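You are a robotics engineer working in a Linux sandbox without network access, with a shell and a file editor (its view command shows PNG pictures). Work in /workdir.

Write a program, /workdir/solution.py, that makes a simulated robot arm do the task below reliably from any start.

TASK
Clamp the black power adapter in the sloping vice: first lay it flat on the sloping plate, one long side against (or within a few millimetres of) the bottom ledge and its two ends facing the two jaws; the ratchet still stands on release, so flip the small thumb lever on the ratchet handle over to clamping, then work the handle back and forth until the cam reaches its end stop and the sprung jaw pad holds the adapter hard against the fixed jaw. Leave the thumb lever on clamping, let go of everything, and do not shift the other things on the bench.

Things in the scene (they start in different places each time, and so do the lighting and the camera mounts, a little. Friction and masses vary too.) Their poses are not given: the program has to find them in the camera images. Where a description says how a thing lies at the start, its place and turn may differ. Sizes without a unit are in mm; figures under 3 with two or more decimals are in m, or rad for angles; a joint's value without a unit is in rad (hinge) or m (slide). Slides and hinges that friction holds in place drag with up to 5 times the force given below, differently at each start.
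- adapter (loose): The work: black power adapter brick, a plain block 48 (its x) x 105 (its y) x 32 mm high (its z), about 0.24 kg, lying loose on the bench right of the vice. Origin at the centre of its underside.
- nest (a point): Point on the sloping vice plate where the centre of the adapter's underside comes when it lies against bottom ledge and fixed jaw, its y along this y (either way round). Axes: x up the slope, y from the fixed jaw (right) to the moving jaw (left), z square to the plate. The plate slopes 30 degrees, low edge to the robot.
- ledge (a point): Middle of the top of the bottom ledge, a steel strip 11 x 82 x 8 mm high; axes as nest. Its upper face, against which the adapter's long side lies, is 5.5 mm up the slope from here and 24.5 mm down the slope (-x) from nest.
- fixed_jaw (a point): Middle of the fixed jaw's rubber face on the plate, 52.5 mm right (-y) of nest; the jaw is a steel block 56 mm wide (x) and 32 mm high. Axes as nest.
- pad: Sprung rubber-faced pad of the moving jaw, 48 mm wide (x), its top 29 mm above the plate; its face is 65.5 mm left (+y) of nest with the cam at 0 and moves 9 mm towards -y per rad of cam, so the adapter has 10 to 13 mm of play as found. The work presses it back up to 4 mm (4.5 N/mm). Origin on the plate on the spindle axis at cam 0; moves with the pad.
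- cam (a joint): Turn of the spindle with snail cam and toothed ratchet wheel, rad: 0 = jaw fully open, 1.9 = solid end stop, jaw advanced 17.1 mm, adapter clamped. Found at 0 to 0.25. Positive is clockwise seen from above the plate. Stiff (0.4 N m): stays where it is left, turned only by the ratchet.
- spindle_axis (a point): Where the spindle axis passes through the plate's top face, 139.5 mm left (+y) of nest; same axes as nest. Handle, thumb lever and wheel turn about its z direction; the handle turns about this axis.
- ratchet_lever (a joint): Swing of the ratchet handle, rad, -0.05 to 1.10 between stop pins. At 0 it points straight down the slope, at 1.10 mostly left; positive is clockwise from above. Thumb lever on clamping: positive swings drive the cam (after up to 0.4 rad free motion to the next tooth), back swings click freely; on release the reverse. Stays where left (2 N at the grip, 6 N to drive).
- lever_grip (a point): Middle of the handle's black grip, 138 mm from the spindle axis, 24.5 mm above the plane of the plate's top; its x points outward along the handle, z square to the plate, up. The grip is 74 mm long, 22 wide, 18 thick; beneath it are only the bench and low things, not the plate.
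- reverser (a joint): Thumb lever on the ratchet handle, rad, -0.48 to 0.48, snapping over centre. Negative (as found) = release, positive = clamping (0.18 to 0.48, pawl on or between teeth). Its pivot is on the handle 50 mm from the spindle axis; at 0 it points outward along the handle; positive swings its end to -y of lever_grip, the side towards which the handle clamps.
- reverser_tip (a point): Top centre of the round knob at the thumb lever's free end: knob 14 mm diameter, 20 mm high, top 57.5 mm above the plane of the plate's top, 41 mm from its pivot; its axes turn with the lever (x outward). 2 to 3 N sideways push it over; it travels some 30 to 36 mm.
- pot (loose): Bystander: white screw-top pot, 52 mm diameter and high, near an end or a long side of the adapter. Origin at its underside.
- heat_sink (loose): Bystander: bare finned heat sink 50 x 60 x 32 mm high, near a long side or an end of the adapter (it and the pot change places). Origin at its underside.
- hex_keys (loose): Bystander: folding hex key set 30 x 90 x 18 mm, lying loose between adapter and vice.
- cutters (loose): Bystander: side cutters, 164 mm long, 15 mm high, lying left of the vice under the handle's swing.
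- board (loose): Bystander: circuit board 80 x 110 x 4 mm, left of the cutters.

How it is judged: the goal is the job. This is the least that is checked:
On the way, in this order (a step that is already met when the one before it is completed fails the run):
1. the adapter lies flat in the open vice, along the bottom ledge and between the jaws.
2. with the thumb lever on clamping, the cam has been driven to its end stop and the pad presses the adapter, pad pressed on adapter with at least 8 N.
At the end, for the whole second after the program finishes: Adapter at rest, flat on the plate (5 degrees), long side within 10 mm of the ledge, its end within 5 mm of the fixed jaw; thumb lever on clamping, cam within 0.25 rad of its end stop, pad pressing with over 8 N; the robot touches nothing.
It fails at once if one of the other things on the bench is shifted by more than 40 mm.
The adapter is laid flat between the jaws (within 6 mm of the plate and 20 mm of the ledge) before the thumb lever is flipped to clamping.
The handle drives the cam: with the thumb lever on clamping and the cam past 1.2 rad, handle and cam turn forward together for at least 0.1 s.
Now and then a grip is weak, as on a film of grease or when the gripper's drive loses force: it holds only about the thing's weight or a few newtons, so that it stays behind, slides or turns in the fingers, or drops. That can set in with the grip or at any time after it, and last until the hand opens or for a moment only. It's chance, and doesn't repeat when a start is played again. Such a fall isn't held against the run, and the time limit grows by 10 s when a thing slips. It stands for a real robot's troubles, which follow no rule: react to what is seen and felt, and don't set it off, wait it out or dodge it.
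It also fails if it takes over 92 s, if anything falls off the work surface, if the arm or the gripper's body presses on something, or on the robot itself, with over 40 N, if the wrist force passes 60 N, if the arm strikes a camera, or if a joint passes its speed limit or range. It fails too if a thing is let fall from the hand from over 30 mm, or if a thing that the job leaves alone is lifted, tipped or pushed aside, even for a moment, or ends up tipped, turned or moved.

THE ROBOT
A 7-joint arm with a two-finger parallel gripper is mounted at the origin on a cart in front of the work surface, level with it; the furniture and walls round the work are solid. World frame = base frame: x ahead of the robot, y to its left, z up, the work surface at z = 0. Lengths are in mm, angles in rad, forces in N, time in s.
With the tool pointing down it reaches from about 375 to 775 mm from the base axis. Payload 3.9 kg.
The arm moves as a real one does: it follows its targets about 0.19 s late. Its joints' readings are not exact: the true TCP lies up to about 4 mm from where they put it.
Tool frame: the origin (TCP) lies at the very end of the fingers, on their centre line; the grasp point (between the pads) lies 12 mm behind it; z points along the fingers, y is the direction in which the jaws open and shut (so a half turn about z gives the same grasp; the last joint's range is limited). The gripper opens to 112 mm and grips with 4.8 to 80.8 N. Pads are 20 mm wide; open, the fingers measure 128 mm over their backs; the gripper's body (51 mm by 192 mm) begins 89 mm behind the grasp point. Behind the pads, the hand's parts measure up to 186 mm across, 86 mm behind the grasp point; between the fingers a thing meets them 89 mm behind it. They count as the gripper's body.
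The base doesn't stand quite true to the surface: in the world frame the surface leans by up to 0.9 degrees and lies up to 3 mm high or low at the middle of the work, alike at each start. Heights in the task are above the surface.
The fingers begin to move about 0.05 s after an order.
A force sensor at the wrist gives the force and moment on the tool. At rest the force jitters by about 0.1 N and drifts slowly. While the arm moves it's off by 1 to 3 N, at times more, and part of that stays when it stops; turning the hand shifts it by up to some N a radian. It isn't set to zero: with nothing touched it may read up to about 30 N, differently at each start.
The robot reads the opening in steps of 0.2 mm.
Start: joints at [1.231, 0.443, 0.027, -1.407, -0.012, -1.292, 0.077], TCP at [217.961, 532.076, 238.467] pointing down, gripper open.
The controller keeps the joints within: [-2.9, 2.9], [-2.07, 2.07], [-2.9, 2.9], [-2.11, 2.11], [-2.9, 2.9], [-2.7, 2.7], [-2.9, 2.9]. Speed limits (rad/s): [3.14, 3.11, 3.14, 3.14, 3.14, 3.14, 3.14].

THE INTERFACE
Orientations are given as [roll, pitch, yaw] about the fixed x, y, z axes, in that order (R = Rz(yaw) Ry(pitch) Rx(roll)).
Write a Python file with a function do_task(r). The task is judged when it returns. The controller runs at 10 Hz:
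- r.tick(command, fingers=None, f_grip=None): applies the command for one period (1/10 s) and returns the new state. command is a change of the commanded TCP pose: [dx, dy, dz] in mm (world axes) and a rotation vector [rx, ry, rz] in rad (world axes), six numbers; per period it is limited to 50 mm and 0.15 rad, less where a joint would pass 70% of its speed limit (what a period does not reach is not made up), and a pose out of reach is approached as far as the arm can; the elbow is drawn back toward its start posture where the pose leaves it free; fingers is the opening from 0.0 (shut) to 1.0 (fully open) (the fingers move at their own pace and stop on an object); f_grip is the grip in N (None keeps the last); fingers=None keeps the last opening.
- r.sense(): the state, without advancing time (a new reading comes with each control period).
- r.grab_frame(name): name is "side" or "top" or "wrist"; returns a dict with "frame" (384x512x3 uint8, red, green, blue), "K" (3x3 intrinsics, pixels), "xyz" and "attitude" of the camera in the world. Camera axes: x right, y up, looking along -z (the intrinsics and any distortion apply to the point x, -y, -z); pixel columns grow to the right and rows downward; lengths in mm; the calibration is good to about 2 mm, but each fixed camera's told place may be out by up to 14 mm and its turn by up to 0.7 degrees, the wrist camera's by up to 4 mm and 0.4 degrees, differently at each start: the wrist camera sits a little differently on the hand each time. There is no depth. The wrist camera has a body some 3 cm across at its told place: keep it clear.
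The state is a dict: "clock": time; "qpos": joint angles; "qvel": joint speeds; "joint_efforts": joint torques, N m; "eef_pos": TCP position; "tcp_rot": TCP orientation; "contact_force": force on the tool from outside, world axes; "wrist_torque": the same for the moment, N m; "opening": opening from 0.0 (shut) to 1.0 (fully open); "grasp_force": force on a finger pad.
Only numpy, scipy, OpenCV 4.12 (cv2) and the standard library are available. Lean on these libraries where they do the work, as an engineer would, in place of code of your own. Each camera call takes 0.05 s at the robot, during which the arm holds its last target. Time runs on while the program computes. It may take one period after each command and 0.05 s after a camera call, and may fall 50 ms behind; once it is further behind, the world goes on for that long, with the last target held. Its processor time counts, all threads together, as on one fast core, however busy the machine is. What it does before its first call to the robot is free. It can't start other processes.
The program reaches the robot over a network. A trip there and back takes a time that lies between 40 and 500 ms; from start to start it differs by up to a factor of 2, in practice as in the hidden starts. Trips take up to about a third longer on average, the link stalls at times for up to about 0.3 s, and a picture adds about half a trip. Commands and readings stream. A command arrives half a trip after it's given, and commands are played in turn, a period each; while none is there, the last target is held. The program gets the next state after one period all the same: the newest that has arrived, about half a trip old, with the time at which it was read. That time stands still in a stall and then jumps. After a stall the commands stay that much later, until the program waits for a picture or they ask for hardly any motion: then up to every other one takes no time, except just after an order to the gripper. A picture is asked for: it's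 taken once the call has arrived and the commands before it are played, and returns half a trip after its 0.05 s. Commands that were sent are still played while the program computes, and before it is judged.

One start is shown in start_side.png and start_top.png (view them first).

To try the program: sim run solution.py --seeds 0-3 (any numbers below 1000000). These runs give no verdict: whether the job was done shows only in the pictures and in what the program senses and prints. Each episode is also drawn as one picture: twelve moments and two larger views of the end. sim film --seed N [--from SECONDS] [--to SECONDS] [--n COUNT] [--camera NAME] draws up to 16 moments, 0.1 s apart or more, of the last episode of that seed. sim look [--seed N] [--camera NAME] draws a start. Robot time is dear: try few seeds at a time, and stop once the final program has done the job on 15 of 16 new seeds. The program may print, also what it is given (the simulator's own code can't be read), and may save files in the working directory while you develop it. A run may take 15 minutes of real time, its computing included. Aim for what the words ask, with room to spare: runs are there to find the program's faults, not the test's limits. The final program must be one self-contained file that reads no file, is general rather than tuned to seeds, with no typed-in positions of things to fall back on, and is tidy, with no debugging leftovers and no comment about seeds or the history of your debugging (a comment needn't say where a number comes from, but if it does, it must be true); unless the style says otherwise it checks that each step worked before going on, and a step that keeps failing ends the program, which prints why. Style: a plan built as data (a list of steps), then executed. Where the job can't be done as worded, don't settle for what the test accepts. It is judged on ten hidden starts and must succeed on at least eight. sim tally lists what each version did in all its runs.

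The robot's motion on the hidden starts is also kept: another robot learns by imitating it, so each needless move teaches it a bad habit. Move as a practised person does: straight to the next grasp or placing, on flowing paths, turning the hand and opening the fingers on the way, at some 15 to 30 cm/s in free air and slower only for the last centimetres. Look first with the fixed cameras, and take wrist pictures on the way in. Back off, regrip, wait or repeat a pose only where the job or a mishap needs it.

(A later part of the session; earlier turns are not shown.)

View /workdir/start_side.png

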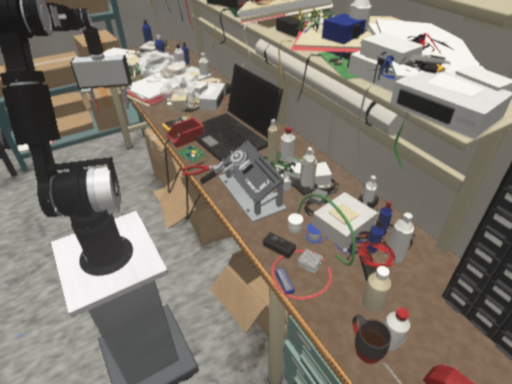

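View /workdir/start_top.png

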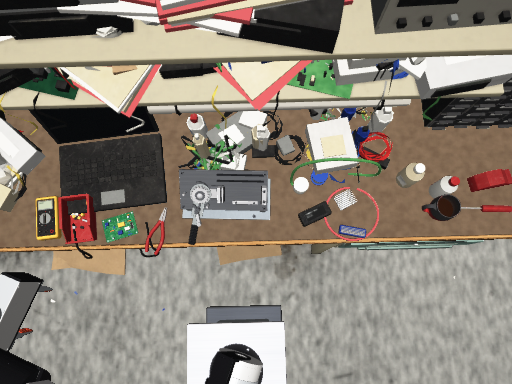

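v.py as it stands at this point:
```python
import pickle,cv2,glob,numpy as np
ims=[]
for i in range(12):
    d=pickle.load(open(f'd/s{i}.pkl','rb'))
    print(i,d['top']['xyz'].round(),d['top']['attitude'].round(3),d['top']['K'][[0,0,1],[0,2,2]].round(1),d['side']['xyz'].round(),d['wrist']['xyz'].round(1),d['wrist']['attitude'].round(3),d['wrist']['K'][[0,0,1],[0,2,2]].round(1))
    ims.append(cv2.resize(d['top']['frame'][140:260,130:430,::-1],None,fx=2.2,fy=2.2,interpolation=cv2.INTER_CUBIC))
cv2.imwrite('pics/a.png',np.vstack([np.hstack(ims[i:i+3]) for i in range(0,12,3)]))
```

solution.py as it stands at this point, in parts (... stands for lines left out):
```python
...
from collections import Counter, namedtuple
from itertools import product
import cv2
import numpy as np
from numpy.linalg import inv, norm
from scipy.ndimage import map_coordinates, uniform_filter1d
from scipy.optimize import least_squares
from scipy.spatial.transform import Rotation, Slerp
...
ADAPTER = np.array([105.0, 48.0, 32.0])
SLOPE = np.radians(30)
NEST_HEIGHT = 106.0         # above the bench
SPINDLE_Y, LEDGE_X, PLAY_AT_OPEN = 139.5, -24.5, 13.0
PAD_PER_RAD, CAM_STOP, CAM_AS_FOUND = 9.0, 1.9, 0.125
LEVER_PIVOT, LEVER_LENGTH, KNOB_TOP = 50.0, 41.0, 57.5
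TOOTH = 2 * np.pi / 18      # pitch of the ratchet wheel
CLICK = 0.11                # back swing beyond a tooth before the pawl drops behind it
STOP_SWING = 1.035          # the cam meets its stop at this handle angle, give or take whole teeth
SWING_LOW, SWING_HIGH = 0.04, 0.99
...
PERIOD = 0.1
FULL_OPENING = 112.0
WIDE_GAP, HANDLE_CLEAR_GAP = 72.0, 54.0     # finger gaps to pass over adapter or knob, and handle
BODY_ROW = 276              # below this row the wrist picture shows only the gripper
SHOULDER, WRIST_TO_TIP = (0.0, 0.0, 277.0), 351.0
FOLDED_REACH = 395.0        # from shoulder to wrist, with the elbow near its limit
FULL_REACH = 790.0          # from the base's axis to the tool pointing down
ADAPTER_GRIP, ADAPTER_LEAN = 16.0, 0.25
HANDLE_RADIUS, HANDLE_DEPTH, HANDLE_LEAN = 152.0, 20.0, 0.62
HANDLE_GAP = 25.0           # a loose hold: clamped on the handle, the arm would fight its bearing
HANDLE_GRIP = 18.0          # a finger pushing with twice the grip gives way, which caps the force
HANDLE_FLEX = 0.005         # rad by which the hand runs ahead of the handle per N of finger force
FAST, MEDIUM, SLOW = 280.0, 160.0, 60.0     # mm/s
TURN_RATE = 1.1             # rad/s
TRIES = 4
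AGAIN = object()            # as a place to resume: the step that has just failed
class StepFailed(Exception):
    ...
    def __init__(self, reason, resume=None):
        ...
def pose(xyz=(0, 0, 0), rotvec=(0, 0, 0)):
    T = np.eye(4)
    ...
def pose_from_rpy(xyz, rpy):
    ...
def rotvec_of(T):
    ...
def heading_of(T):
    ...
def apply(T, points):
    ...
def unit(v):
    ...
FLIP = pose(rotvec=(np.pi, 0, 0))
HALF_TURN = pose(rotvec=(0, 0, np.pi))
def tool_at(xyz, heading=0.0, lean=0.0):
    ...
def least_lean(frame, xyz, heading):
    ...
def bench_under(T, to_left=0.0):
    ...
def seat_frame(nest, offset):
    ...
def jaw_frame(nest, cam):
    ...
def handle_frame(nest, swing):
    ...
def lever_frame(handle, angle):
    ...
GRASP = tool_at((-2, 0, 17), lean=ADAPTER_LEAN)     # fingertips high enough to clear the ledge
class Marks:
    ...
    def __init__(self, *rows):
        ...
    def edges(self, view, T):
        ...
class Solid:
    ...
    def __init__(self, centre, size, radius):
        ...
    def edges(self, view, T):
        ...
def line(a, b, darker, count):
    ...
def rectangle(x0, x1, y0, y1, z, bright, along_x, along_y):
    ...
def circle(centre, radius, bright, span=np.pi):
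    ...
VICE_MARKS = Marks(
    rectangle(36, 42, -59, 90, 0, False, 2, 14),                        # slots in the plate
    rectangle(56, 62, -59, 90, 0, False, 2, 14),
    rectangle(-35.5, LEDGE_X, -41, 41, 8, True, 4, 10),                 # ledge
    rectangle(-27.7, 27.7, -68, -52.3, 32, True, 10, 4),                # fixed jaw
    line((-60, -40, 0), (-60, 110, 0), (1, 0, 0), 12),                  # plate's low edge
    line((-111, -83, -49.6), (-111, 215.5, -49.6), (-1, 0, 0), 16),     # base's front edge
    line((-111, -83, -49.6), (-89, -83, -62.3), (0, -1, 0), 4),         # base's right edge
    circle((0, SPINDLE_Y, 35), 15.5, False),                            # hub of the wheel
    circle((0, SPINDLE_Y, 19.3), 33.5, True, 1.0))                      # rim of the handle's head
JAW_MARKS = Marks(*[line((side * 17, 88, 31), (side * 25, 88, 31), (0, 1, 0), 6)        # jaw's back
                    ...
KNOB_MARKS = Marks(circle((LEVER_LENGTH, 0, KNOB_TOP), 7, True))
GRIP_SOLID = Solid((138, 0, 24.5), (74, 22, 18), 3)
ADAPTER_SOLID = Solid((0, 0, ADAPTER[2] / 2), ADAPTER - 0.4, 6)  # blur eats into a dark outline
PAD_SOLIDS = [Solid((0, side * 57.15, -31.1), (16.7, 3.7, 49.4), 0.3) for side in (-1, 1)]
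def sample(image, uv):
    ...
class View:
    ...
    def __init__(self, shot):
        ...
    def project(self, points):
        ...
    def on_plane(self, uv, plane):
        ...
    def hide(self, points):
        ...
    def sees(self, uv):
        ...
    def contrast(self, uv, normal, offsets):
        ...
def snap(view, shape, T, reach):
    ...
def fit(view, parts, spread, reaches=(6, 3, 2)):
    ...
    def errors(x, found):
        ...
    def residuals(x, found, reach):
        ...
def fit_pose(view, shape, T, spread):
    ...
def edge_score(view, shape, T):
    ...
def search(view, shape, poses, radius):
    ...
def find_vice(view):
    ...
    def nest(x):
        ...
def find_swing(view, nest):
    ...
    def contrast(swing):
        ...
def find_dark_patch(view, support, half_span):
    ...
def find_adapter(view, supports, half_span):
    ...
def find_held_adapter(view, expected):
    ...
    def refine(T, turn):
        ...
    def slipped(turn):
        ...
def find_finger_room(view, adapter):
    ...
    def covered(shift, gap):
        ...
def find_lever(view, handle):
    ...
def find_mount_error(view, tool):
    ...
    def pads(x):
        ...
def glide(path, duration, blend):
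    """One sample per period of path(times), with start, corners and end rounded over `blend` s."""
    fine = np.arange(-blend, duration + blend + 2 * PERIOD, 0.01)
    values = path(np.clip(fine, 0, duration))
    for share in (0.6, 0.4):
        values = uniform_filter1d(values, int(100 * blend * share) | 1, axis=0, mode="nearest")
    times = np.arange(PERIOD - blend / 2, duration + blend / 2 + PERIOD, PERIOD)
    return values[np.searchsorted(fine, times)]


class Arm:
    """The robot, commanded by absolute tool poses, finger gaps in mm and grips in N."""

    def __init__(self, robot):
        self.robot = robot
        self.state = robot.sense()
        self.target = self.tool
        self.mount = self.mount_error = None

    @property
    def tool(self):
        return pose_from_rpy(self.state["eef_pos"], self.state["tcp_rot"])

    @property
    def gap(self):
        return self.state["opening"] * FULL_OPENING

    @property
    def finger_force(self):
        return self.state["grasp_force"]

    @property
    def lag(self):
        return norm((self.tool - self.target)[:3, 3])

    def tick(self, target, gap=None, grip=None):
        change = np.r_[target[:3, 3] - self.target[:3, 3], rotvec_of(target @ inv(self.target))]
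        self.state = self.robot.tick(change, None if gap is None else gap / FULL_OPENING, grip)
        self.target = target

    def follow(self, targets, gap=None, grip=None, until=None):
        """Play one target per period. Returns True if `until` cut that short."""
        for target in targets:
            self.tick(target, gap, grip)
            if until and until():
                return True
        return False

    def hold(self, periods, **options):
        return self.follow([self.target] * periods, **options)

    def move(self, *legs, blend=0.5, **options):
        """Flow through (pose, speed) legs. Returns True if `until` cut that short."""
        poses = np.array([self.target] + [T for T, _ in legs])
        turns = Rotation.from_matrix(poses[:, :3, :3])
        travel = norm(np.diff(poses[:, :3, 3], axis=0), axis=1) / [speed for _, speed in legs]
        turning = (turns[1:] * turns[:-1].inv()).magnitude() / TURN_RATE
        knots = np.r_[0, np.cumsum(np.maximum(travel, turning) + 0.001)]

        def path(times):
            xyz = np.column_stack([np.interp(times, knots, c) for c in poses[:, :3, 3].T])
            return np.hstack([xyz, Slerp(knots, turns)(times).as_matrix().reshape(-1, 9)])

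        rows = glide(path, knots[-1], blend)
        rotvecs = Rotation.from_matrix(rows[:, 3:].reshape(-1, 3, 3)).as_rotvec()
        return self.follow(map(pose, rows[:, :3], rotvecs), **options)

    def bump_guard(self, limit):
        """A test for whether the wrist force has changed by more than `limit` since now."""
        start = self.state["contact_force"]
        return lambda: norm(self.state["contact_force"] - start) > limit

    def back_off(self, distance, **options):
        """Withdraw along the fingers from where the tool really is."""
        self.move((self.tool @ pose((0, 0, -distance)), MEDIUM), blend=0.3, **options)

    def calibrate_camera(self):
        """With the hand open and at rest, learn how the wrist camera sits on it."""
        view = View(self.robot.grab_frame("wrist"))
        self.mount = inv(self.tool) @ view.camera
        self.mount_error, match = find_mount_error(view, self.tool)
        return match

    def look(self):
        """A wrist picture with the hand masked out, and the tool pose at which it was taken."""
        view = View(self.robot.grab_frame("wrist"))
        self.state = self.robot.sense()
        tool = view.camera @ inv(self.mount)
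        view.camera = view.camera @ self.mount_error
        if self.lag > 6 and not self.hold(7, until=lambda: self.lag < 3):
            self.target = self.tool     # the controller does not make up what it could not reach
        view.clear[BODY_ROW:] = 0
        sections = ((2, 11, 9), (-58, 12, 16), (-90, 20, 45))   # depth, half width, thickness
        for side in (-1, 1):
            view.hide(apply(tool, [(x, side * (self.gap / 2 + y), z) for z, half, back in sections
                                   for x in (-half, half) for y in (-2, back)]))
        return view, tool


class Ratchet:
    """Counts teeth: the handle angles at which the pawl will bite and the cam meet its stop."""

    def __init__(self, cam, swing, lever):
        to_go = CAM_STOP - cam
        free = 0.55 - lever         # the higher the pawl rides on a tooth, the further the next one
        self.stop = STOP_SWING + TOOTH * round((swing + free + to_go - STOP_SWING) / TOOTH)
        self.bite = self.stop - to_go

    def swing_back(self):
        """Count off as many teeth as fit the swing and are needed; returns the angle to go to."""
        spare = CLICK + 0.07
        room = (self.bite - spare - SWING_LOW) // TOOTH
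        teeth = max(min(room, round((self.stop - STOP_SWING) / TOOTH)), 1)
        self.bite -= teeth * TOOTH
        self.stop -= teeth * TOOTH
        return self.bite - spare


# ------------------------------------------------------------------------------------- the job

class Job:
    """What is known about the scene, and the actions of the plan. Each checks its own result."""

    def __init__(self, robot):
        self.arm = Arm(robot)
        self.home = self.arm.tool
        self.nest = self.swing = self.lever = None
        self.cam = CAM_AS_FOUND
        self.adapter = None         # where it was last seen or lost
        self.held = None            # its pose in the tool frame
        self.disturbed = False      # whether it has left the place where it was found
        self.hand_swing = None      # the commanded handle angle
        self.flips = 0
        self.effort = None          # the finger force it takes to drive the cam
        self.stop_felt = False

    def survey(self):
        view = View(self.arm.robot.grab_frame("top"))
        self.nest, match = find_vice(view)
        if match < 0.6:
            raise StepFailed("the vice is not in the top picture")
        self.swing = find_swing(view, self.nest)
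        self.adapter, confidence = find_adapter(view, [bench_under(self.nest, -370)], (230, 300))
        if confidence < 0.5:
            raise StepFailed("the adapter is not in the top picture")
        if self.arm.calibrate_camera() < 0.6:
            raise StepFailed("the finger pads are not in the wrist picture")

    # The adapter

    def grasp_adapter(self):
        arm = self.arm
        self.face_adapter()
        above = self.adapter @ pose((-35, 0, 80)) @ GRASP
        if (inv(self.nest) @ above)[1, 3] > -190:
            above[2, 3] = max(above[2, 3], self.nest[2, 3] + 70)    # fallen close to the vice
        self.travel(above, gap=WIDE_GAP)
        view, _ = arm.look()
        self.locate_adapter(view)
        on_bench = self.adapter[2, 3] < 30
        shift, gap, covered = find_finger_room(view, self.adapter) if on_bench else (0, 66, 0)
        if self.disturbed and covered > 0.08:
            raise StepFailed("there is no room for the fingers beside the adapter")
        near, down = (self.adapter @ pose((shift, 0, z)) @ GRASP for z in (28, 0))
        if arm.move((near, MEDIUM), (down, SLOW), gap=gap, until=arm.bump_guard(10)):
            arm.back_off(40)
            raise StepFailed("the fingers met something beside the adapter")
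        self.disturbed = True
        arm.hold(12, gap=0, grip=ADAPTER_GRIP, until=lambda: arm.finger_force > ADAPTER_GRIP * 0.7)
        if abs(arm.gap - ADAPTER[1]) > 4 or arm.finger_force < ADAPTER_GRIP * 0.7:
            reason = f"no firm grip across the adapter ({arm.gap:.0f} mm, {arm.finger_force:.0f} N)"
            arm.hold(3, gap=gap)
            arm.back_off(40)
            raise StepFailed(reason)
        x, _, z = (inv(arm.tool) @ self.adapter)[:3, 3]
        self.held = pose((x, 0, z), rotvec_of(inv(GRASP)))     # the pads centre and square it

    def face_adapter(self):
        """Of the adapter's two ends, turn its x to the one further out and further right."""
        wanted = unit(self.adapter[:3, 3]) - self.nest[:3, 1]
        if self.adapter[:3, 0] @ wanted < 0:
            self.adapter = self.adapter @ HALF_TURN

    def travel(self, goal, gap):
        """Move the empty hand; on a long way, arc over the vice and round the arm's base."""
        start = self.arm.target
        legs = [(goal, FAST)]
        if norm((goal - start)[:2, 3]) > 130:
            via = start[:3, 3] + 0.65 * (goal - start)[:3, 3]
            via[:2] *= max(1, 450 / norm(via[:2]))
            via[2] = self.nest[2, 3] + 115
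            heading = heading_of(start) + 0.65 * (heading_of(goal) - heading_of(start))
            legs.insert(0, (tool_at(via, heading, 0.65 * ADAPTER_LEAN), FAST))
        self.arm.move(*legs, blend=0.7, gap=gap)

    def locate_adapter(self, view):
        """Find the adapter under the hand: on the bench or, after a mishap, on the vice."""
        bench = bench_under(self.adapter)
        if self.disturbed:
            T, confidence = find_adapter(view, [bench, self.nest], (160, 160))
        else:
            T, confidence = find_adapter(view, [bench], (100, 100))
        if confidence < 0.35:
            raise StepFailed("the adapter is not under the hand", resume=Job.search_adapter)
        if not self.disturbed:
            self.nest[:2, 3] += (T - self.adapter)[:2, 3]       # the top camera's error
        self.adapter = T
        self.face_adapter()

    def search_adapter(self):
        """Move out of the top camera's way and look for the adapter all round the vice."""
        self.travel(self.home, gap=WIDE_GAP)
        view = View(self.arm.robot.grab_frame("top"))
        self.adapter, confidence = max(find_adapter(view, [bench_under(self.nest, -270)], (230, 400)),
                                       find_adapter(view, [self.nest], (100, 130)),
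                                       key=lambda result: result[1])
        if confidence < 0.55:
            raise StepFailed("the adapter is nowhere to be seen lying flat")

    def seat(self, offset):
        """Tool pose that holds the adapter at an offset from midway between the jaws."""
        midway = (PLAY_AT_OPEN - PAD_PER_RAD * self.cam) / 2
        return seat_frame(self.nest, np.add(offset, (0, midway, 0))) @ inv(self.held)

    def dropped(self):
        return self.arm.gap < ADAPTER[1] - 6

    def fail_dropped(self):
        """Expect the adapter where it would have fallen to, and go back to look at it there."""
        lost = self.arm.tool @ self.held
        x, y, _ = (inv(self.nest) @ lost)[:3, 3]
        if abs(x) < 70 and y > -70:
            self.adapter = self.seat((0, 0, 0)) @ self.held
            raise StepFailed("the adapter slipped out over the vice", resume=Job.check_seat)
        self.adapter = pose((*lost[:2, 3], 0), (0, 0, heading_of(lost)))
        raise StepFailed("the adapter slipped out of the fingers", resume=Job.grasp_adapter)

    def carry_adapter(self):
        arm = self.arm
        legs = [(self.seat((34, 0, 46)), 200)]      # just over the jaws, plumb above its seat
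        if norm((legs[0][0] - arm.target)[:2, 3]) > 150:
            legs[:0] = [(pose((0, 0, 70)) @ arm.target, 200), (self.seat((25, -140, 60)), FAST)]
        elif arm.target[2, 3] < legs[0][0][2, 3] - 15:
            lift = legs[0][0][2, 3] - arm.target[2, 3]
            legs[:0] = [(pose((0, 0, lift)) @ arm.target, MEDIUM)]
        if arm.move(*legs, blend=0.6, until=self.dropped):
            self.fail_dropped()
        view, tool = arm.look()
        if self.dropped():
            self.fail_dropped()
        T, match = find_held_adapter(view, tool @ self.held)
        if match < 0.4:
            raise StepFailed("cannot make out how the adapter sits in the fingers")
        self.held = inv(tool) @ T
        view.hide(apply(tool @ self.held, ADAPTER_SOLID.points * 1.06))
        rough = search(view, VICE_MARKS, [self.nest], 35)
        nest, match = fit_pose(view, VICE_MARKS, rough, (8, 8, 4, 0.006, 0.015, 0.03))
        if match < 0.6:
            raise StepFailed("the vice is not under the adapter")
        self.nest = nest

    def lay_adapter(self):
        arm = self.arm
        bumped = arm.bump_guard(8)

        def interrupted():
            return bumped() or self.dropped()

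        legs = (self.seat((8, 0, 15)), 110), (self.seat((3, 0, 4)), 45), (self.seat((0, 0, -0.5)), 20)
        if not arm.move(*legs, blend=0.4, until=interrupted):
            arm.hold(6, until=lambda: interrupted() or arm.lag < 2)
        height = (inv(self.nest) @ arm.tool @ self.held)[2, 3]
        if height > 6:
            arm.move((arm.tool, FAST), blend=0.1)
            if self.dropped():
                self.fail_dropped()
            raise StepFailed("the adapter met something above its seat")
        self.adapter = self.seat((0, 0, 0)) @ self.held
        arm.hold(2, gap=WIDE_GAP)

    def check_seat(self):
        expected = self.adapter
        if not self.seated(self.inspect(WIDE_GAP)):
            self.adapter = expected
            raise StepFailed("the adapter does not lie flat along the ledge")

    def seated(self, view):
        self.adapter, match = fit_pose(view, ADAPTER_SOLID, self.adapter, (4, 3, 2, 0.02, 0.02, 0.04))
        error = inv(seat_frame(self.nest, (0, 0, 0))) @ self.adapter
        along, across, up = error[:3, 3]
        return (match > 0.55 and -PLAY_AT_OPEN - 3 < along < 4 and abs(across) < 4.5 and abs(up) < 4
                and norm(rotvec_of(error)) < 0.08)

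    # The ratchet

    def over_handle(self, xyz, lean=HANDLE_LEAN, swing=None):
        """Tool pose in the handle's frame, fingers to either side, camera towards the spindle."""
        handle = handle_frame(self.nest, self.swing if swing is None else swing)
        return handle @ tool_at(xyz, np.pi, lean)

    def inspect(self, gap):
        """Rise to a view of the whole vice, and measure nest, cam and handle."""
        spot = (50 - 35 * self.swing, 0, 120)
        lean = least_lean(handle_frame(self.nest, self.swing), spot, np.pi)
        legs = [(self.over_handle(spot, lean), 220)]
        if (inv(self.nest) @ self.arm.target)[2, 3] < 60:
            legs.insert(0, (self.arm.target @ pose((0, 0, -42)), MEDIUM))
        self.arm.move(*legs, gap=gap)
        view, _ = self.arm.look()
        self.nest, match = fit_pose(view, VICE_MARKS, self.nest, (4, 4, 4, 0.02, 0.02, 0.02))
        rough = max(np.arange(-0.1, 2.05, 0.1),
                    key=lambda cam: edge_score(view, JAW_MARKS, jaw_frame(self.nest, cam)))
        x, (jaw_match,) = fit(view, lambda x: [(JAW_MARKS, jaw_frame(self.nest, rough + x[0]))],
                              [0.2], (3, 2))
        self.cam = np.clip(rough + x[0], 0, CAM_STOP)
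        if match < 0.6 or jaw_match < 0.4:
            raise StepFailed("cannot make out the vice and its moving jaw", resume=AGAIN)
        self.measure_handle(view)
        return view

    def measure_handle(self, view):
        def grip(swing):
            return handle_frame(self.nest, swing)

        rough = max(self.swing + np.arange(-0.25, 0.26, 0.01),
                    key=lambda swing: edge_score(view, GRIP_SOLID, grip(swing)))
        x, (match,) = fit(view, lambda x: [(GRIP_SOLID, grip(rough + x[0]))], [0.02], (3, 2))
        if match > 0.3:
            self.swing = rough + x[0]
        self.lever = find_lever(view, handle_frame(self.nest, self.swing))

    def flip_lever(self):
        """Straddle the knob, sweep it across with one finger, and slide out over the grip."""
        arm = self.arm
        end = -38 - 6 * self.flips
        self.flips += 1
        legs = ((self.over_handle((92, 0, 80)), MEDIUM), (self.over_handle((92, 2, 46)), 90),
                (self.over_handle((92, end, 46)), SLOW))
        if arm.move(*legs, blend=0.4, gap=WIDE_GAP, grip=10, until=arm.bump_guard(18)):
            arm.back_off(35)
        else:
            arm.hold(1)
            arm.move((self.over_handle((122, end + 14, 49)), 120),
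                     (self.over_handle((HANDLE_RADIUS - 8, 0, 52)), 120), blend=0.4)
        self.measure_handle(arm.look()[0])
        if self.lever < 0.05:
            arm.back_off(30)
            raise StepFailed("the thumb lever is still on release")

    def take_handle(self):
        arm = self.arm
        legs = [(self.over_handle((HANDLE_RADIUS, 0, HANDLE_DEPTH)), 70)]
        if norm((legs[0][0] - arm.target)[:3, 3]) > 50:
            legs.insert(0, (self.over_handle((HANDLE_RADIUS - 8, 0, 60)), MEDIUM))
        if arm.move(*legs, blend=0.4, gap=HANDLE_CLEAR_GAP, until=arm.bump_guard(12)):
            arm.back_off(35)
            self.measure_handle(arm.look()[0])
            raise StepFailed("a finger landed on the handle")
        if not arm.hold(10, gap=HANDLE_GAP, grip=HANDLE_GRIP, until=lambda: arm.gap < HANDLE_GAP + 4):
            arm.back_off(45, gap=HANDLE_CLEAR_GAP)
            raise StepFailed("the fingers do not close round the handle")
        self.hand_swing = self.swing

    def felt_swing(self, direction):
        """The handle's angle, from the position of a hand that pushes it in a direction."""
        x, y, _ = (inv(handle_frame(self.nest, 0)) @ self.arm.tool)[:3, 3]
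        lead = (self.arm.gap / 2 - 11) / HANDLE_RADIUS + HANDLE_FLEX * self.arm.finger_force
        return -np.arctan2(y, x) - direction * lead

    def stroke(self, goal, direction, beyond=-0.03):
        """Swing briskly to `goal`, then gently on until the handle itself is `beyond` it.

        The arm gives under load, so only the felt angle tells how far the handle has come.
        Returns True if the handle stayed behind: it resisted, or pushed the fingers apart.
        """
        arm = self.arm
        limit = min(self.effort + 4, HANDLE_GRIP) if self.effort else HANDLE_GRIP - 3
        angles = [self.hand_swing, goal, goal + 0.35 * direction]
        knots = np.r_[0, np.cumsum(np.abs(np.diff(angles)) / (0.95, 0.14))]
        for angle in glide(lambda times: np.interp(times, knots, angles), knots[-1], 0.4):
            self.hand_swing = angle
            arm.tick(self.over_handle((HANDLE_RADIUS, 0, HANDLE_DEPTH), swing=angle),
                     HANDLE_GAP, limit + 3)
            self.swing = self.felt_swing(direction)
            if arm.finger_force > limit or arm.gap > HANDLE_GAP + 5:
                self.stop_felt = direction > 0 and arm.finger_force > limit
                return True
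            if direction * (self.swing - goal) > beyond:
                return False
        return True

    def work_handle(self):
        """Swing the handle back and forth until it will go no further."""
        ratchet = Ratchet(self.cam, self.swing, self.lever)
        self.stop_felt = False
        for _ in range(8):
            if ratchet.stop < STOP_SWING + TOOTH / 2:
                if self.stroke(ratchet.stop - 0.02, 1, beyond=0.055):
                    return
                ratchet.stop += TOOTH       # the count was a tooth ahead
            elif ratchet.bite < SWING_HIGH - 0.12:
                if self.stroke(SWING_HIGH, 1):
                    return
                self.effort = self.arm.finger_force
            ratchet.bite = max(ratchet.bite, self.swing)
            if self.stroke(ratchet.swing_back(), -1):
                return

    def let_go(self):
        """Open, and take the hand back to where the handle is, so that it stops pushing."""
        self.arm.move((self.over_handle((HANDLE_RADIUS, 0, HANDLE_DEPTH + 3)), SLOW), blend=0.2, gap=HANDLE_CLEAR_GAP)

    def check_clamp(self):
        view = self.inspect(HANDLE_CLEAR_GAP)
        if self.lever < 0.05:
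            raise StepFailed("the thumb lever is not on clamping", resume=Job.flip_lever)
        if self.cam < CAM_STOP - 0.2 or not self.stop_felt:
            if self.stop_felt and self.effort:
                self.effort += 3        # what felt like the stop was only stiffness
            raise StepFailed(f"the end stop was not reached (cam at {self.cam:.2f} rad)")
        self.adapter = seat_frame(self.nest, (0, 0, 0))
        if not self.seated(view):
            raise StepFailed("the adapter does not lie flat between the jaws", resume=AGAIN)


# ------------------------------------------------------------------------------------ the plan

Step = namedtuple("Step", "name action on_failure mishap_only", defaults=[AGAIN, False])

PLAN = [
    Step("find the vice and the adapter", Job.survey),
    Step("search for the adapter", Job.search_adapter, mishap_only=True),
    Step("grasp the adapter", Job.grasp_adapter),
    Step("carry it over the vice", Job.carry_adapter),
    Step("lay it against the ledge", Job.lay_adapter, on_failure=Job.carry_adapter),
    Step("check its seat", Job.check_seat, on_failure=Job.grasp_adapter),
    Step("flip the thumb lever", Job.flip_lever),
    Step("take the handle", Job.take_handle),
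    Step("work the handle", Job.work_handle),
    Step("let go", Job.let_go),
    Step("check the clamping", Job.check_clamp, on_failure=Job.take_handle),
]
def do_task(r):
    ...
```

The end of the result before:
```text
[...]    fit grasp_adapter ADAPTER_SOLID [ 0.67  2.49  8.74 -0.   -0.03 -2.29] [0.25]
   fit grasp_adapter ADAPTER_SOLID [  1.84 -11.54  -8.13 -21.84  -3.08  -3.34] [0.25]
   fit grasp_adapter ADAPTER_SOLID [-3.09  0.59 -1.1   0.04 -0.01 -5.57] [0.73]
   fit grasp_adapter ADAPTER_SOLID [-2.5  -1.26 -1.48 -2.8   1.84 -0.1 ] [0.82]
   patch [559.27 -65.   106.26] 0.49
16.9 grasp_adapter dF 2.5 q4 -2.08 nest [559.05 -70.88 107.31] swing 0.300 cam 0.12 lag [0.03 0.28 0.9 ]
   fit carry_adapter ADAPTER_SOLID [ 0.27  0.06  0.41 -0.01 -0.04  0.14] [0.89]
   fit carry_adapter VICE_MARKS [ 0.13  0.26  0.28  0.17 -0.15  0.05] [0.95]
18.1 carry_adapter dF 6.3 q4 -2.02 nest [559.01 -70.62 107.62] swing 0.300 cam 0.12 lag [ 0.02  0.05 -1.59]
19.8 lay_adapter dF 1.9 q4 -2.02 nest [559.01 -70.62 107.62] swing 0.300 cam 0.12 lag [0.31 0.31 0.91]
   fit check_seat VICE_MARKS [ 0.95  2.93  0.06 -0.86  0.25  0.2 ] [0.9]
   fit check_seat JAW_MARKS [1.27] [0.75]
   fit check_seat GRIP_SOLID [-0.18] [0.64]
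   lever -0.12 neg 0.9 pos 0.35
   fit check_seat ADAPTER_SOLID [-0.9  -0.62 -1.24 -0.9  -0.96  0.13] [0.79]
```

```bash
cd /workdir && cat > t11.py <<'X'
import pickle,glob,time; from solution import *
np.set_printoptions(precision=2,suppress=True,linewidth=200)
ims=[]
for fn,k in [('d/r24.pkl',0),('d/r23.pkl',1)]:
    L=pickle.load(open(fn,'rb'))
    v=[v for v in L['views'] if v.tag=='carry_adapter'][k]
    s=pickle.load(open('d/s0.pkl','rb'));m=inv(pose_from_rpy(s['s']['eef_pos'],s['s']['tcp_rot']))@View(s['wrist']).camera
    v0=L['views'][1];v0.rgb=v0.rgb.astype(np.float32);E,_=find_mount_error(v0,v0.camera@inv(m));tool=v.camera@inv(E)@inv(m)
    ex=tool@inv(GRASP)
    fits=[T for sh,T in v.fits if sh.__class__.__name__=='Solid']
    for T in fits: e=inv(ex)@T; print(fn,e[:3,3],rotvec_of(e)*57.3)
    im=cv2.resize(((v.rgb/255.)**.6*255).astype(np.uint8),None,fx=2,fy=2,interpolation=cv2.INTER_CUBIC)
    for T,c in [(fits[-1],(255,0,0)),(fits[0],(0,255,0))]:
        p,n=ADAPTER_SOLID.edges(v,T)
        for u in v.project(apply(T,p)): cv2.circle(im,tuple(np.round(u*2+.5).astype(int)),1,c,-1)
    ims.append(im[:600,200:850])
cv2.imwrite('pics/a.png',np.hstack(ims)[...,::-1])
X
python3 t11.py
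```

View /workdir/pics/a.png

```text
d/r24.pkl [ 1.31  0.2  -7.34] [-0.03  0.03 -0.06]
d/r24.pkl [ 3.4   0.19 -7.39] [-0.02  1.2   0.06]
d/r24.pkl [ 3.47  0.2  -7.45] [-0.02  0.91  0.04]
d/r24.pkl [ 3.36  0.19 -7.45] [-0.01  1.28  0.06]
d/r24.pkl [ 3.29  0.16 -7.37] [-0.02  1.59  0.08]
d/r23.pkl [0.53 0.85 8.4 ] [ 0.09 -0.02  0.1 ]
d/r23.pkl [10.42  0.72 -2.88] [  0.05 -25.02   0.13]
d/r23.pkl [12.47 -0.25  0.35] [  0.07 -26.11   0.09]
d/r23.pkl [3.64 0.91 3.57] [  0.06 -10.31   0.18]
d/r23.pkl [3.03 0.93 4.49] [ 0.05 -8.58  0.18]
```

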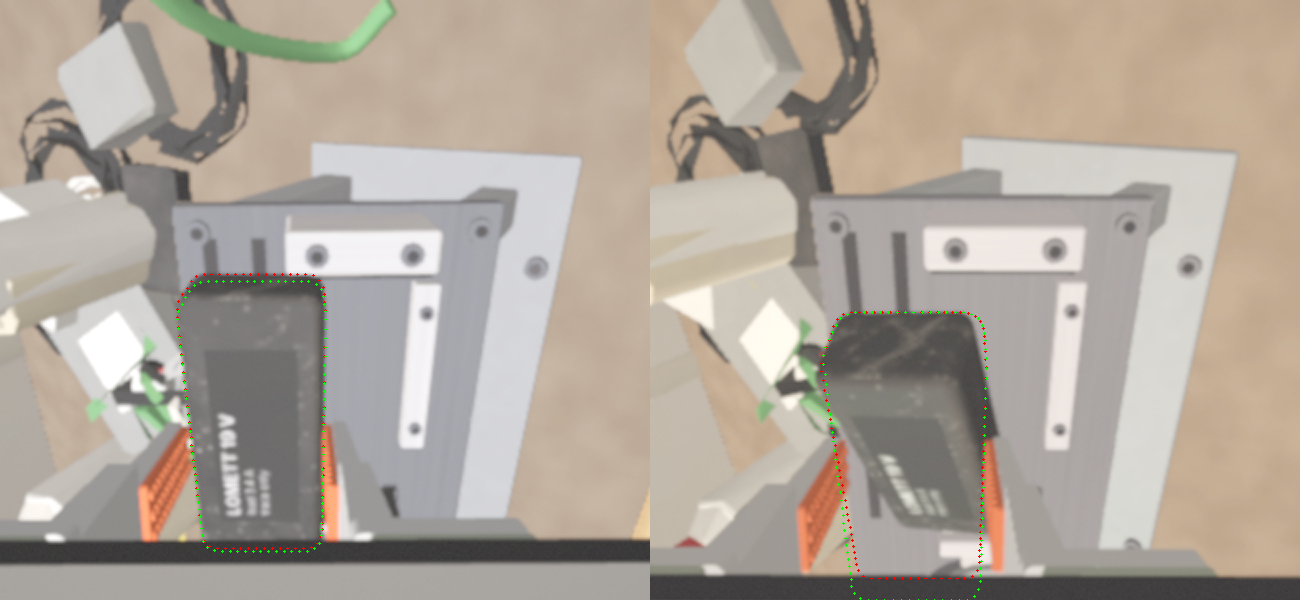

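```bash
cd /workdir && grep -v -e 'fit survey' d/r23.txt | head -50; cat m6.py
```

```text
   patch [ 523.57 -375.12    5.04] 0.98
0.0 survey dF 0.0 q4 0.00 nest [564.06 -45.51 106.  ] swing 0.550 cam 0.12 lag [0. 0. 0.]
   fit grasp_adapter ADAPTER_SOLID [ 3.53  0.43  1.09 -0.03  0.    2.25] [1.]
   patch [ 531.77 -362.65    1.09] 0.88
   room (0, 72, np.float32(0.0))
6.4 grasp_adapter dF 15.0 q4 -1.75 nest [572.26 -33.04 106.  ] swing 0.550 cam 0.12 lag [-0.6   0.82 -1.75]
   fit carry_adapter ADAPTER_SOLID [ 0.89 -0.13  0.8   0.07 -0.01  0.04] [0.94]
   fit carry_adapter VICE_MARKS [-0.24  1.33  0.42  1.19 -1.42  1.1 ] [0.98]
9.2 carry_adapter dF 19.3 q4 -2.01 nest [565.06 -31.28 106.24] swing 0.550 cam 0.12 lag [ 0.47 -1.64  5.02]
   FAILED the adapter met something above its seat
10.9 lay_adapter dF 2.6 q4 -2.09 nest [565.06 -31.28 106.24] swing 0.550 cam 0.12 lag [ 0.53 -0.18  0.77]
   fit carry_adapter ADAPTER_SOLID [-1.29  0.99  5.85  0.03 -0.01  0.06] [0.57]
   fit carry_adapter ADAPTER_SOLID [-3.69  0.84 -0.69  0.01  3.64  0.11] [0.45]
   fit carry_adapter ADAPTER_SOLID [-5.85 -0.13 -2.67  0.02  2.55  0.07] [0.44]
   fit carry_adapter ADAPTER_SOLID [-1.01  1.03  0.53  0.    4.02  0.15] [0.56]
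   fit carry_adapter ADAPTER_SOLID [ 1.43  1.06  1.58 -0.01 -1.4   0.15] [0.54]
   fit carry_adapter VICE_MARKS [ 0.28  0.21  1.3   0.38 -0.33  0.02] [0.99]
12.0 carry_adapter dF 3.4 q4 -2.09 nest [564.65 -31.02 107.49] swing 0.550 cam 0.12 lag [-1.91 -0.1  -0.52]
   FAILED the adapter met something above its seat
13.4 lay_adapter dF 29.6 q4 -2.08 nest [564.65 -31.02 107.49] swing 0.550 cam 0.12 lag [-0.03  1.46 -7.74]
   fit carry_adapter ADAPTER_SOLID [-6.9  -1.04 -8.56 -0.04 -0.04  0.09] [0.91]
   fit carry_adapter VICE_MARKS [-0.01  1.   -0.03  0.08 -0.05  0.02] [0.99]
14.6 carry_adapter dF 30.8 q4 -2.08 nest [564.69 -31.   107.47] swing 0.550 cam 0.12 lag [ 0.01  0.57 -0.22]
16.2 lay_adapter dF 2.5 q4 -2.08 nest [564.69 -31.   107.47] swing 0.550 cam 0.12 lag [0.41 0.27 1.07]
   fit check_seat VICE_MARKS [ 0.44  1.42 -0.07 -1.02  0.28  0.21] [0.91]
   fit check_seat JAW_MARKS [3.98] [0.96]
   fit check_seat GRIP_SOLID [1.29] [0.05]
   lever -0.39 neg 1.0 pos 0.46
   fit check_seat ADAPTER_SOLID [-0.34 -1.21 -0.83 -1.73 -1.02  0.07] [0.81]
   seated True [-4.87 -1.63 -0.69] [-1.46  0.   -0.13]
18.1 check_seat dF 2.3 q4 -2.09 nest [565.28 -29.65 107.67] swing 0.550 cam 0.17 lag [-0.67 -3.44 -1.1 ]
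   fit flip_lever GRIP_SOLID [-0.5] [0.58]
   lever 0.42 neg 0.32 pos 0.96
21.4 flip_lever dF 3.2 q4 -2.02 nest [565.28 -29.65 107.67] swing 0.561 cam 0.17 lag [1.33 1.83 1.34]
22.7 take_handle dF 1.2 q4 -1.92 nest [565.28 -29.65 107.67] swing 0.561 cam 0.17 lag [0.04 0.17 0.8 ]
   ratchet lever 0.42 free 0.14 est 0.13 stop 2.43
   stroke goal 0.99 cmd 1.053 felt 0.964 gap 25.1 f med 2.8 last 4.1 n 11 False
   stroke goal 0.09 cmd 0.018 felt 0.108 gap 25.1 f med 2.4 last 2.6 n 17 False
   stroke goal 0.99 cmd 1.071 felt 0.977 gap 25.1 f med 4.0 last 4.1 n 18 False
   stroke goal 0.10 cmd 0.032 felt 0.108 gap 25.1 f med 2.4 last 2.6 n 17 False
   stroke goal 1.01 cmd 1.192 felt 1.035 gap 25.1 f med 4.4 last 8.9 n 25 True
31.5 work_handle dF 19.8 q4 -1.96 nest [565.28 -29.65 107.67] swing 1.035 cam 0.17 lag [-12.08  -2.9  -10.08]
32.2 let_go dF 20.3 q4 -1.97 nest [565.28 -29.65 107.67] swing 1.035 cam 0.17 lag [ 3.18  0.92 -0.76]
   fit check_clamp VICE_MARKS [ 0.25 -0.19  0.59 -0.02 -0.32 -0.04] [0.92]
   fit check_clamp JAW_MARKS [3.11] [1.]
   fit check_clamp GRIP_SOLID [0.01] [0.58]
   lever 0.42 neg 0.93 pos 1.0
   fit check_clamp ADAPTER_SOLID [-3.93 -1.27 -1.74 -0.86 -0.27 -0.  ] [0.95]
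   seated True [-3.93 -1.27 -1.74] [-0.86 -0.27 -0.  ]
33.8 check_clamp dF 2.5 q4 -2.00 nest [565.16 -29.82 108.3 ] swing 1.036 cam 1.85 lag [0.11 2.45 1.5 ]
import sys; sys.path.insert(0,'/workdir')
import dev, solution as S, numpy as np
n=[0];off=[None]
def meddle(arm,T,gap,grip):
    job=dev.L['job']
    if dev.L['tag']=='lay_adapter' and n[0]<100:
        n[0]+=1
        T=S.seat_frame(job.nest,(6,-12,34))@S.inv(job.held)
        T[:3,3]=arm.target[:3,3]+0.4*(T-arm.target)[:3,3]
        if n[0] in (11,12): gap=56
        if n[0]>12: gap=0
    elif n[0]: n[0]=100
    return T,gap,grip
dev.L['meddle']=meddle
do_task=dev.do_task
```

```bash
cd /workdir && for f in d/r*.txt; do echo $f $(grep 'lever.* neg' $f | sed 's/lever//; s/$/ |/'); done; python3 show.py 23 >/dev/null; cat show.py
```

```text
d/r1.txt 0.21 neg 0.4 pos 0.93 | 0.48 neg 0.52 pos 0.99 |
d/r12.txt -0.15 neg 0.99 pos 0.37 | 0.21 neg 0.43 pos 0.99 | 0.42 neg 0.42 pos 1.0 |
d/r13.txt -0.36 neg 0.98 pos 0.71 | 0.42 neg 0.31 pos 0.95 | 0.42 neg 0.38 pos 1.0 |
d/r18.txt -0.24 neg 1.0 pos 0.41 | 0.18 neg 0.45 pos 1.0 | 0.42 neg 0.46 pos 1.0 |
d/r19.txt -0.39 neg 0.96 pos 0.31 | 0.39 neg 0.7 pos 0.98 | 0.42 neg 0.54 pos 1.0 |
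d/r2.txt 0.18 neg 0.37 pos 1.0 | 0.45 neg 0.38 pos 1.0 |
d/r20.txt
d/r21.txt
d/r22.txt -0.21 neg 0.99 pos 0.35 | 0.15 neg 0.31 pos 0.96 | 0.24 neg 0.31 pos 0.99 | 0.42 neg 0.39 pos 1.0 |
d/r23.txt -0.39 neg 1.0 pos 0.46 | 0.42 neg 0.32 pos 0.96 | 0.42 neg 0.93 pos 1.0 |
d/r24.txt -0.12 neg 0.9 pos 0.35 | 0.24 neg 0.4 pos 0.86 | 0.48 neg 0.36 pos 0.99 |
d/r26.txt -0.24 neg 1.0 pos 0.53 | 0.21 neg 0.44 pos 0.97 | 0.42 neg 0.55 pos 1.0 |
d/r8.txt 0.3 neg 0.5 pos 1.0 | 0.42 neg 0.38 pos 1.0 |
import sys,pickle; from dv import *; import solution
ims=[]
for i in sys.argv[1:]:
    L=pickle.load(open(f'd/r{i}.pkl','rb'))
    for v in L['views'][2:]:
        im=draw(v,getattr(v,'fits',[]),(56,0,456,280),1.0 if len(sys.argv)>3 else 1.5); cv2.putText(im,i+' '+v.tag,(3,14),0,.5,(0,255,255),1); ims.append(im)
sheet(ims,5 if len(sys.argv)>3 else 3,'pics/a.png')
```

```bash
cd /workdir && cat > t12.py <<'X'
import pickle; from solution import *
L=pickle.load(open('d/r23.pkl','rb'));v=L['views'][-1]
A=np.arange(-.54,.55,.03);sc=np.array([edge_score(v,KNOB_MARKS,lever_frame(v.handle,a)) for a in A]);print(sc.round(2))
im=cv2.resize(v.rgb,None,fx=3,fy=3,interpolation=cv2.INTER_CUBIC)
for a,c in [(A[sc[:20].argmax()],(255,0,0)),(.42,(0,255,0))]:
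    T=lever_frame(v.handle,a)
    for u in v.project(apply(T,KNOB_MARKS.rows[:,:3])): cv2.circle(im,tuple(np.round(u*3+1).astype(int)),1,c,-1)
cv2.imwrite('pics/a.png',im[:850,200:1350,::-1])
X
python3 t12.py
```

View /workdir/pics/a.png

```text
[0.93 0.81 0.75 0.7  0.71 0.69 0.64 0.38 0.23 0.12 0.05 0.03 0.04 0.03
 0.05 0.09 0.1  0.09 0.08 0.06 0.05 0.03 0.04 0.04 0.05 0.07 0.14 0.26
 0.46 0.59 0.71 0.85 1.   1.   1.   1.   1.  ]
```

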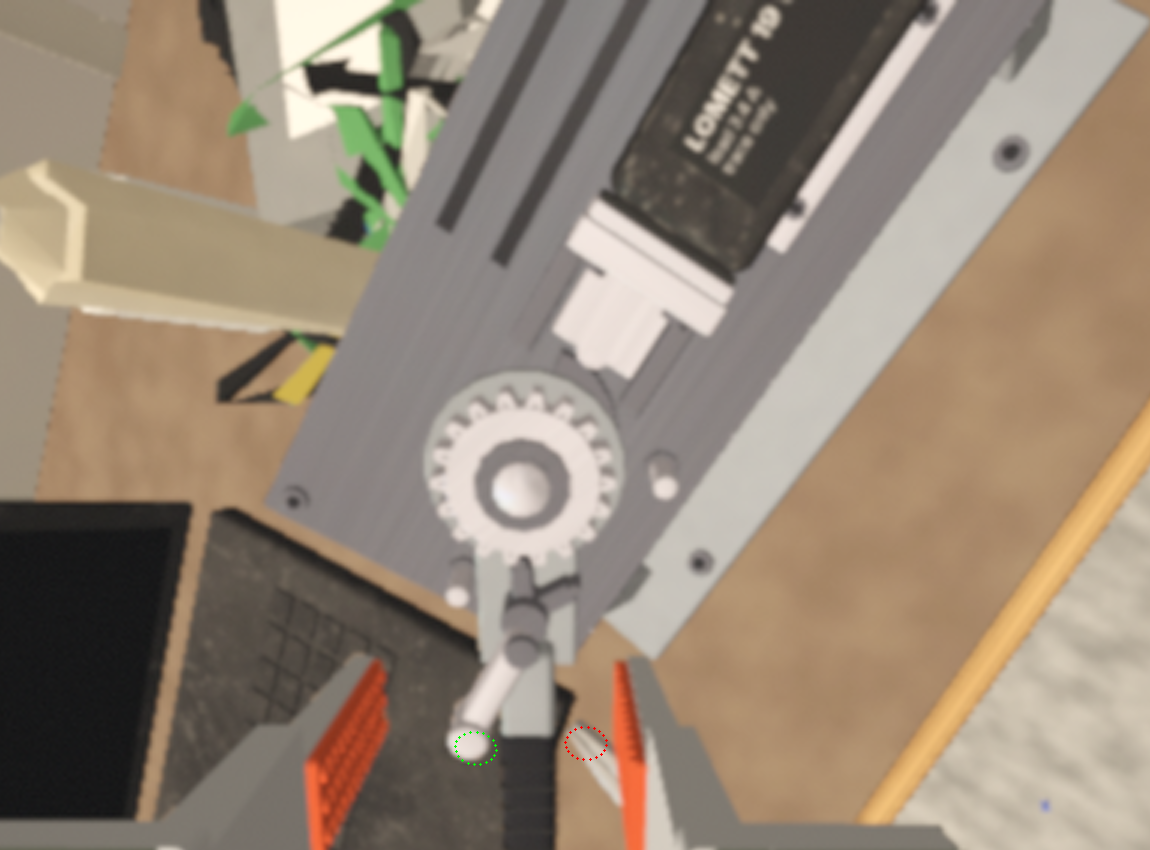

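```bash
cd /workdir && cat > t12.py <<'X'
import pickle,glob; from solution import *
def es(view, shape, T,sat,floor):
    point, normal = shape.edges(view, T)
    uv = view.project(apply(T, point))
    contrast = view.contrast(uv, normal, np.arange(-2.0, 2.1)).max(axis=1)
    return np.clip(contrast / sat, 0, 1).sum() / max(view.sees(uv).sum(), floor * len(uv))
A=np.arange(-.54,.55,.03)
for fn in sorted(glob.glob('d/r*.pkl')):
  L=pickle.load(open(fn,'rb'))
  for v in L['views']:
    if hasattr(v,'handle'):
        o=[]
        for sat,fl,B in[(20,.4,A),(20,.8,A),(30,.8,A),(30,1,A),(30,.8,np.arange(-.48,.49,.03))]:
            sc=np.array([max(es(v,KNOB_MARKS,lever_frame(v.handle,a)@pose((dx,0,0)),sat,fl) for dx in(-1.5,0,1.5)) for a in B])
            o.append('%5.2f n%.2f p%.2f'%(B[sc.argmax()],sc[B<0.05].max(),sc[B>.1].max()))
        print(fn[2:6],v.tag[:11].ljust(11),' | '.join(o))
X
python3 t12.py
```

```text
r1.p flip_lever   0.21 n0.46 p0.93 |  0.21 n0.46 p0.93 |  0.21 n0.37 p0.88 |  0.21 n0.37 p0.88 |  0.21 n0.37 p0.88
r1.p let_go       0.48 n0.56 p0.99 |  0.48 n0.49 p0.99 |  0.51 n0.43 p0.94 |  0.51 n0.34 p0.94 |  0.48 n0.43 p0.94
r12. check_seat  -0.15 n0.99 p0.37 | -0.15 n0.99 p0.37 | -0.21 n0.96 p0.25 | -0.21 n0.96 p0.25 | -0.21 n0.96 p0.25
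r12. flip_lever   0.21 n0.48 p0.99 |  0.21 n0.48 p0.99 |  0.24 n0.43 p0.95 |  0.24 n0.43 p0.95 |  0.24 n0.43 p0.95
r12. check_clamp  0.42 n0.43 p1.00 |  0.42 n0.43 p1.00 |  0.48 n0.39 p0.99 |  0.48 n0.39 p0.99 |  0.48 n0.39 p0.99
r13. check_seat  -0.36 n0.99 p0.72 | -0.36 n0.99 p0.72 | -0.36 n0.94 p0.66 | -0.36 n0.94 p0.66 | -0.36 n0.94 p0.63
r13. flip_lever   0.42 n0.34 p0.95 |  0.42 n0.34 p0.95 |  0.39 n0.30 p0.90 |  0.39 n0.30 p0.90 |  0.39 n0.30 p0.90
r13. check_clamp  0.42 n0.38 p1.00 |  0.42 n0.38 p1.00 |  0.51 n0.35 p0.98 |  0.51 n0.35 p0.98 |  0.45 n0.35 p0.98
r18. check_seat  -0.24 n1.00 p0.42 | -0.24 n1.00 p0.42 | -0.18 n1.00 p0.35 | -0.18 n1.00 p0.35 | -0.18 n1.00 p0.35
r18. flip_lever   0.18 n0.48 p1.00 |  0.18 n0.48 p1.00 |  0.24 n0.41 p0.99 |  0.24 n0.41 p0.99 |  0.24 n0.41 p0.99
r18. check_clamp  0.42 n0.46 p1.00 |  0.42 n0.46 p1.00 |  0.45 n0.41 p1.00 |  0.45 n0.41 p1.00 |  0.45 n0.41 p1.00
r19. check_seat  -0.39 n0.97 p0.31 | -0.39 n0.97 p0.31 | -0.33 n0.89 p0.22 | -0.33 n0.89 p0.22 | -0.33 n0.89 p0.22
r19. flip_lever   0.39 n0.72 p0.98 |  0.39 n0.72 p0.98 |  0.42 n0.60 p0.94 |  0.42 n0.60 p0.94 |  0.42 n0.60 p0.94
r19. check_clamp  0.42 n0.63 p1.00 |  0.42 n0.63 p1.00 |  0.45 n0.56 p1.00 |  0.45 n0.47 p1.00 |  0.45 n0.46 p1.00
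r2.p flip_lever   0.18 n0.39 p1.00 |  0.18 n0.39 p1.00 |  0.15 n0.34 p0.98 |  0.15 n0.34 p0.98 |  0.15 n0.34 p0.98
r2.p check_clamp  0.45 n0.38 p1.00 |  0.45 n0.38 p1.00 |  0.45 n0.36 p1.00 |  0.45 n0.36 p1.00 |  0.45 n0.36 p1.00
r22. check_seat  -0.21 n0.99 p0.41 | -0.21 n0.99 p0.41 | -0.18 n0.94 p0.33 | -0.18 n0.94 p0.33 | -0.18 n0.94 p0.33
r22. flip_lever   0.15 n0.36 p0.97 |  0.15 n0.36 p0.97 |  0.21 n0.33 p0.91 |  0.21 n0.33 p0.91 |  0.21 n0.33 p0.91
r22. check_clamp  0.24 n0.35 p0.99 |  0.24 n0.35 p0.99 |  0.24 n0.33 p0.95 |  0.24 n0.33 p0.95 |  0.24 n0.33 p0.95
r22. check_clamp  0.42 n0.39 p1.00 |  0.42 n0.39 p1.00 |  0.51 n0.37 p1.00 |  0.51 n0.37 p1.00 |  0.45 n0.37 p0.99
r23. check_seat  -0.39 n1.00 p0.49 | -0.39 n1.00 p0.49 | -0.36 n0.98 p0.40 | -0.36 n0.98 p0.40 | -0.36 n0.98 p0.40
r23. flip_lever   0.42 n0.33 p0.96 |  0.42 n0.33 p0.96 |  0.42 n0.32 p0.90 |  0.42 n0.32 p0.90 |  0.42 n0.32 p0.90
r23. check_clamp  0.42 n0.99 p1.00 |  0.42 n0.99 p1.00 |  0.42 n0.87 p1.00 |  0.42 n0.74 p1.00 |  0.42 n0.71 p1.00
r24. check_seat  -0.12 n0.91 p0.37 | -0.12 n0.91 p0.37 | -0.18 n0.88 p0.34 | -0.18 n0.88 p0.34 | -0.18 n0.88 p0.34
r24. flip_lever   0.24 n0.40 p0.86 |  0.24 n0.40 p0.86 |  0.27 n0.35 p0.84 |  0.27 n0.35 p0.84 |  0.27 n0.35 p0.84
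r24. check_clamp  0.48 n0.39 p0.99 |  0.48 n0.39 p0.99 |  0.54 n0.36 p0.95 |  0.54 n0.36 p0.95 |  0.48 n0.36 p0.94
r26. check_seat  -0.24 n1.00 p0.53 | -0.24 n1.00 p0.53 | -0.15 n0.97 p0.42 | -0.15 n0.97 p0.42 | -0.15 n0.97 p0.30
r26. flip_lever   0.21 n0.44 p0.98 |  0.21 n0.44 p0.98 |  0.21 n0.39 p0.92 |  0.21 n0.39 p0.92 |  0.21 n0.39 p0.92
r26. check_clamp  0.42 n0.55 p1.00 |  0.42 n0.55 p1.00 |  0.51 n0.46 p0.98 |  0.51 n0.46 p0.98 |  0.45 n0.46 p0.98
r8.p flip_lever   0.30 n0.52 p1.00 |  0.30 n0.52 p1.00 |  0.27 n0.43 p0.95 |  0.27 n0.43 p0.95 |  0.27 n0.43 p0.95
r8.p check_clamp  0.42 n0.39 p1.00 |  0.42 n0.39 p1.00 |  0.51 n0.35 p1.00 |  0.51 n0.35 p1.00 |  0.45 n0.35 p1.00
```

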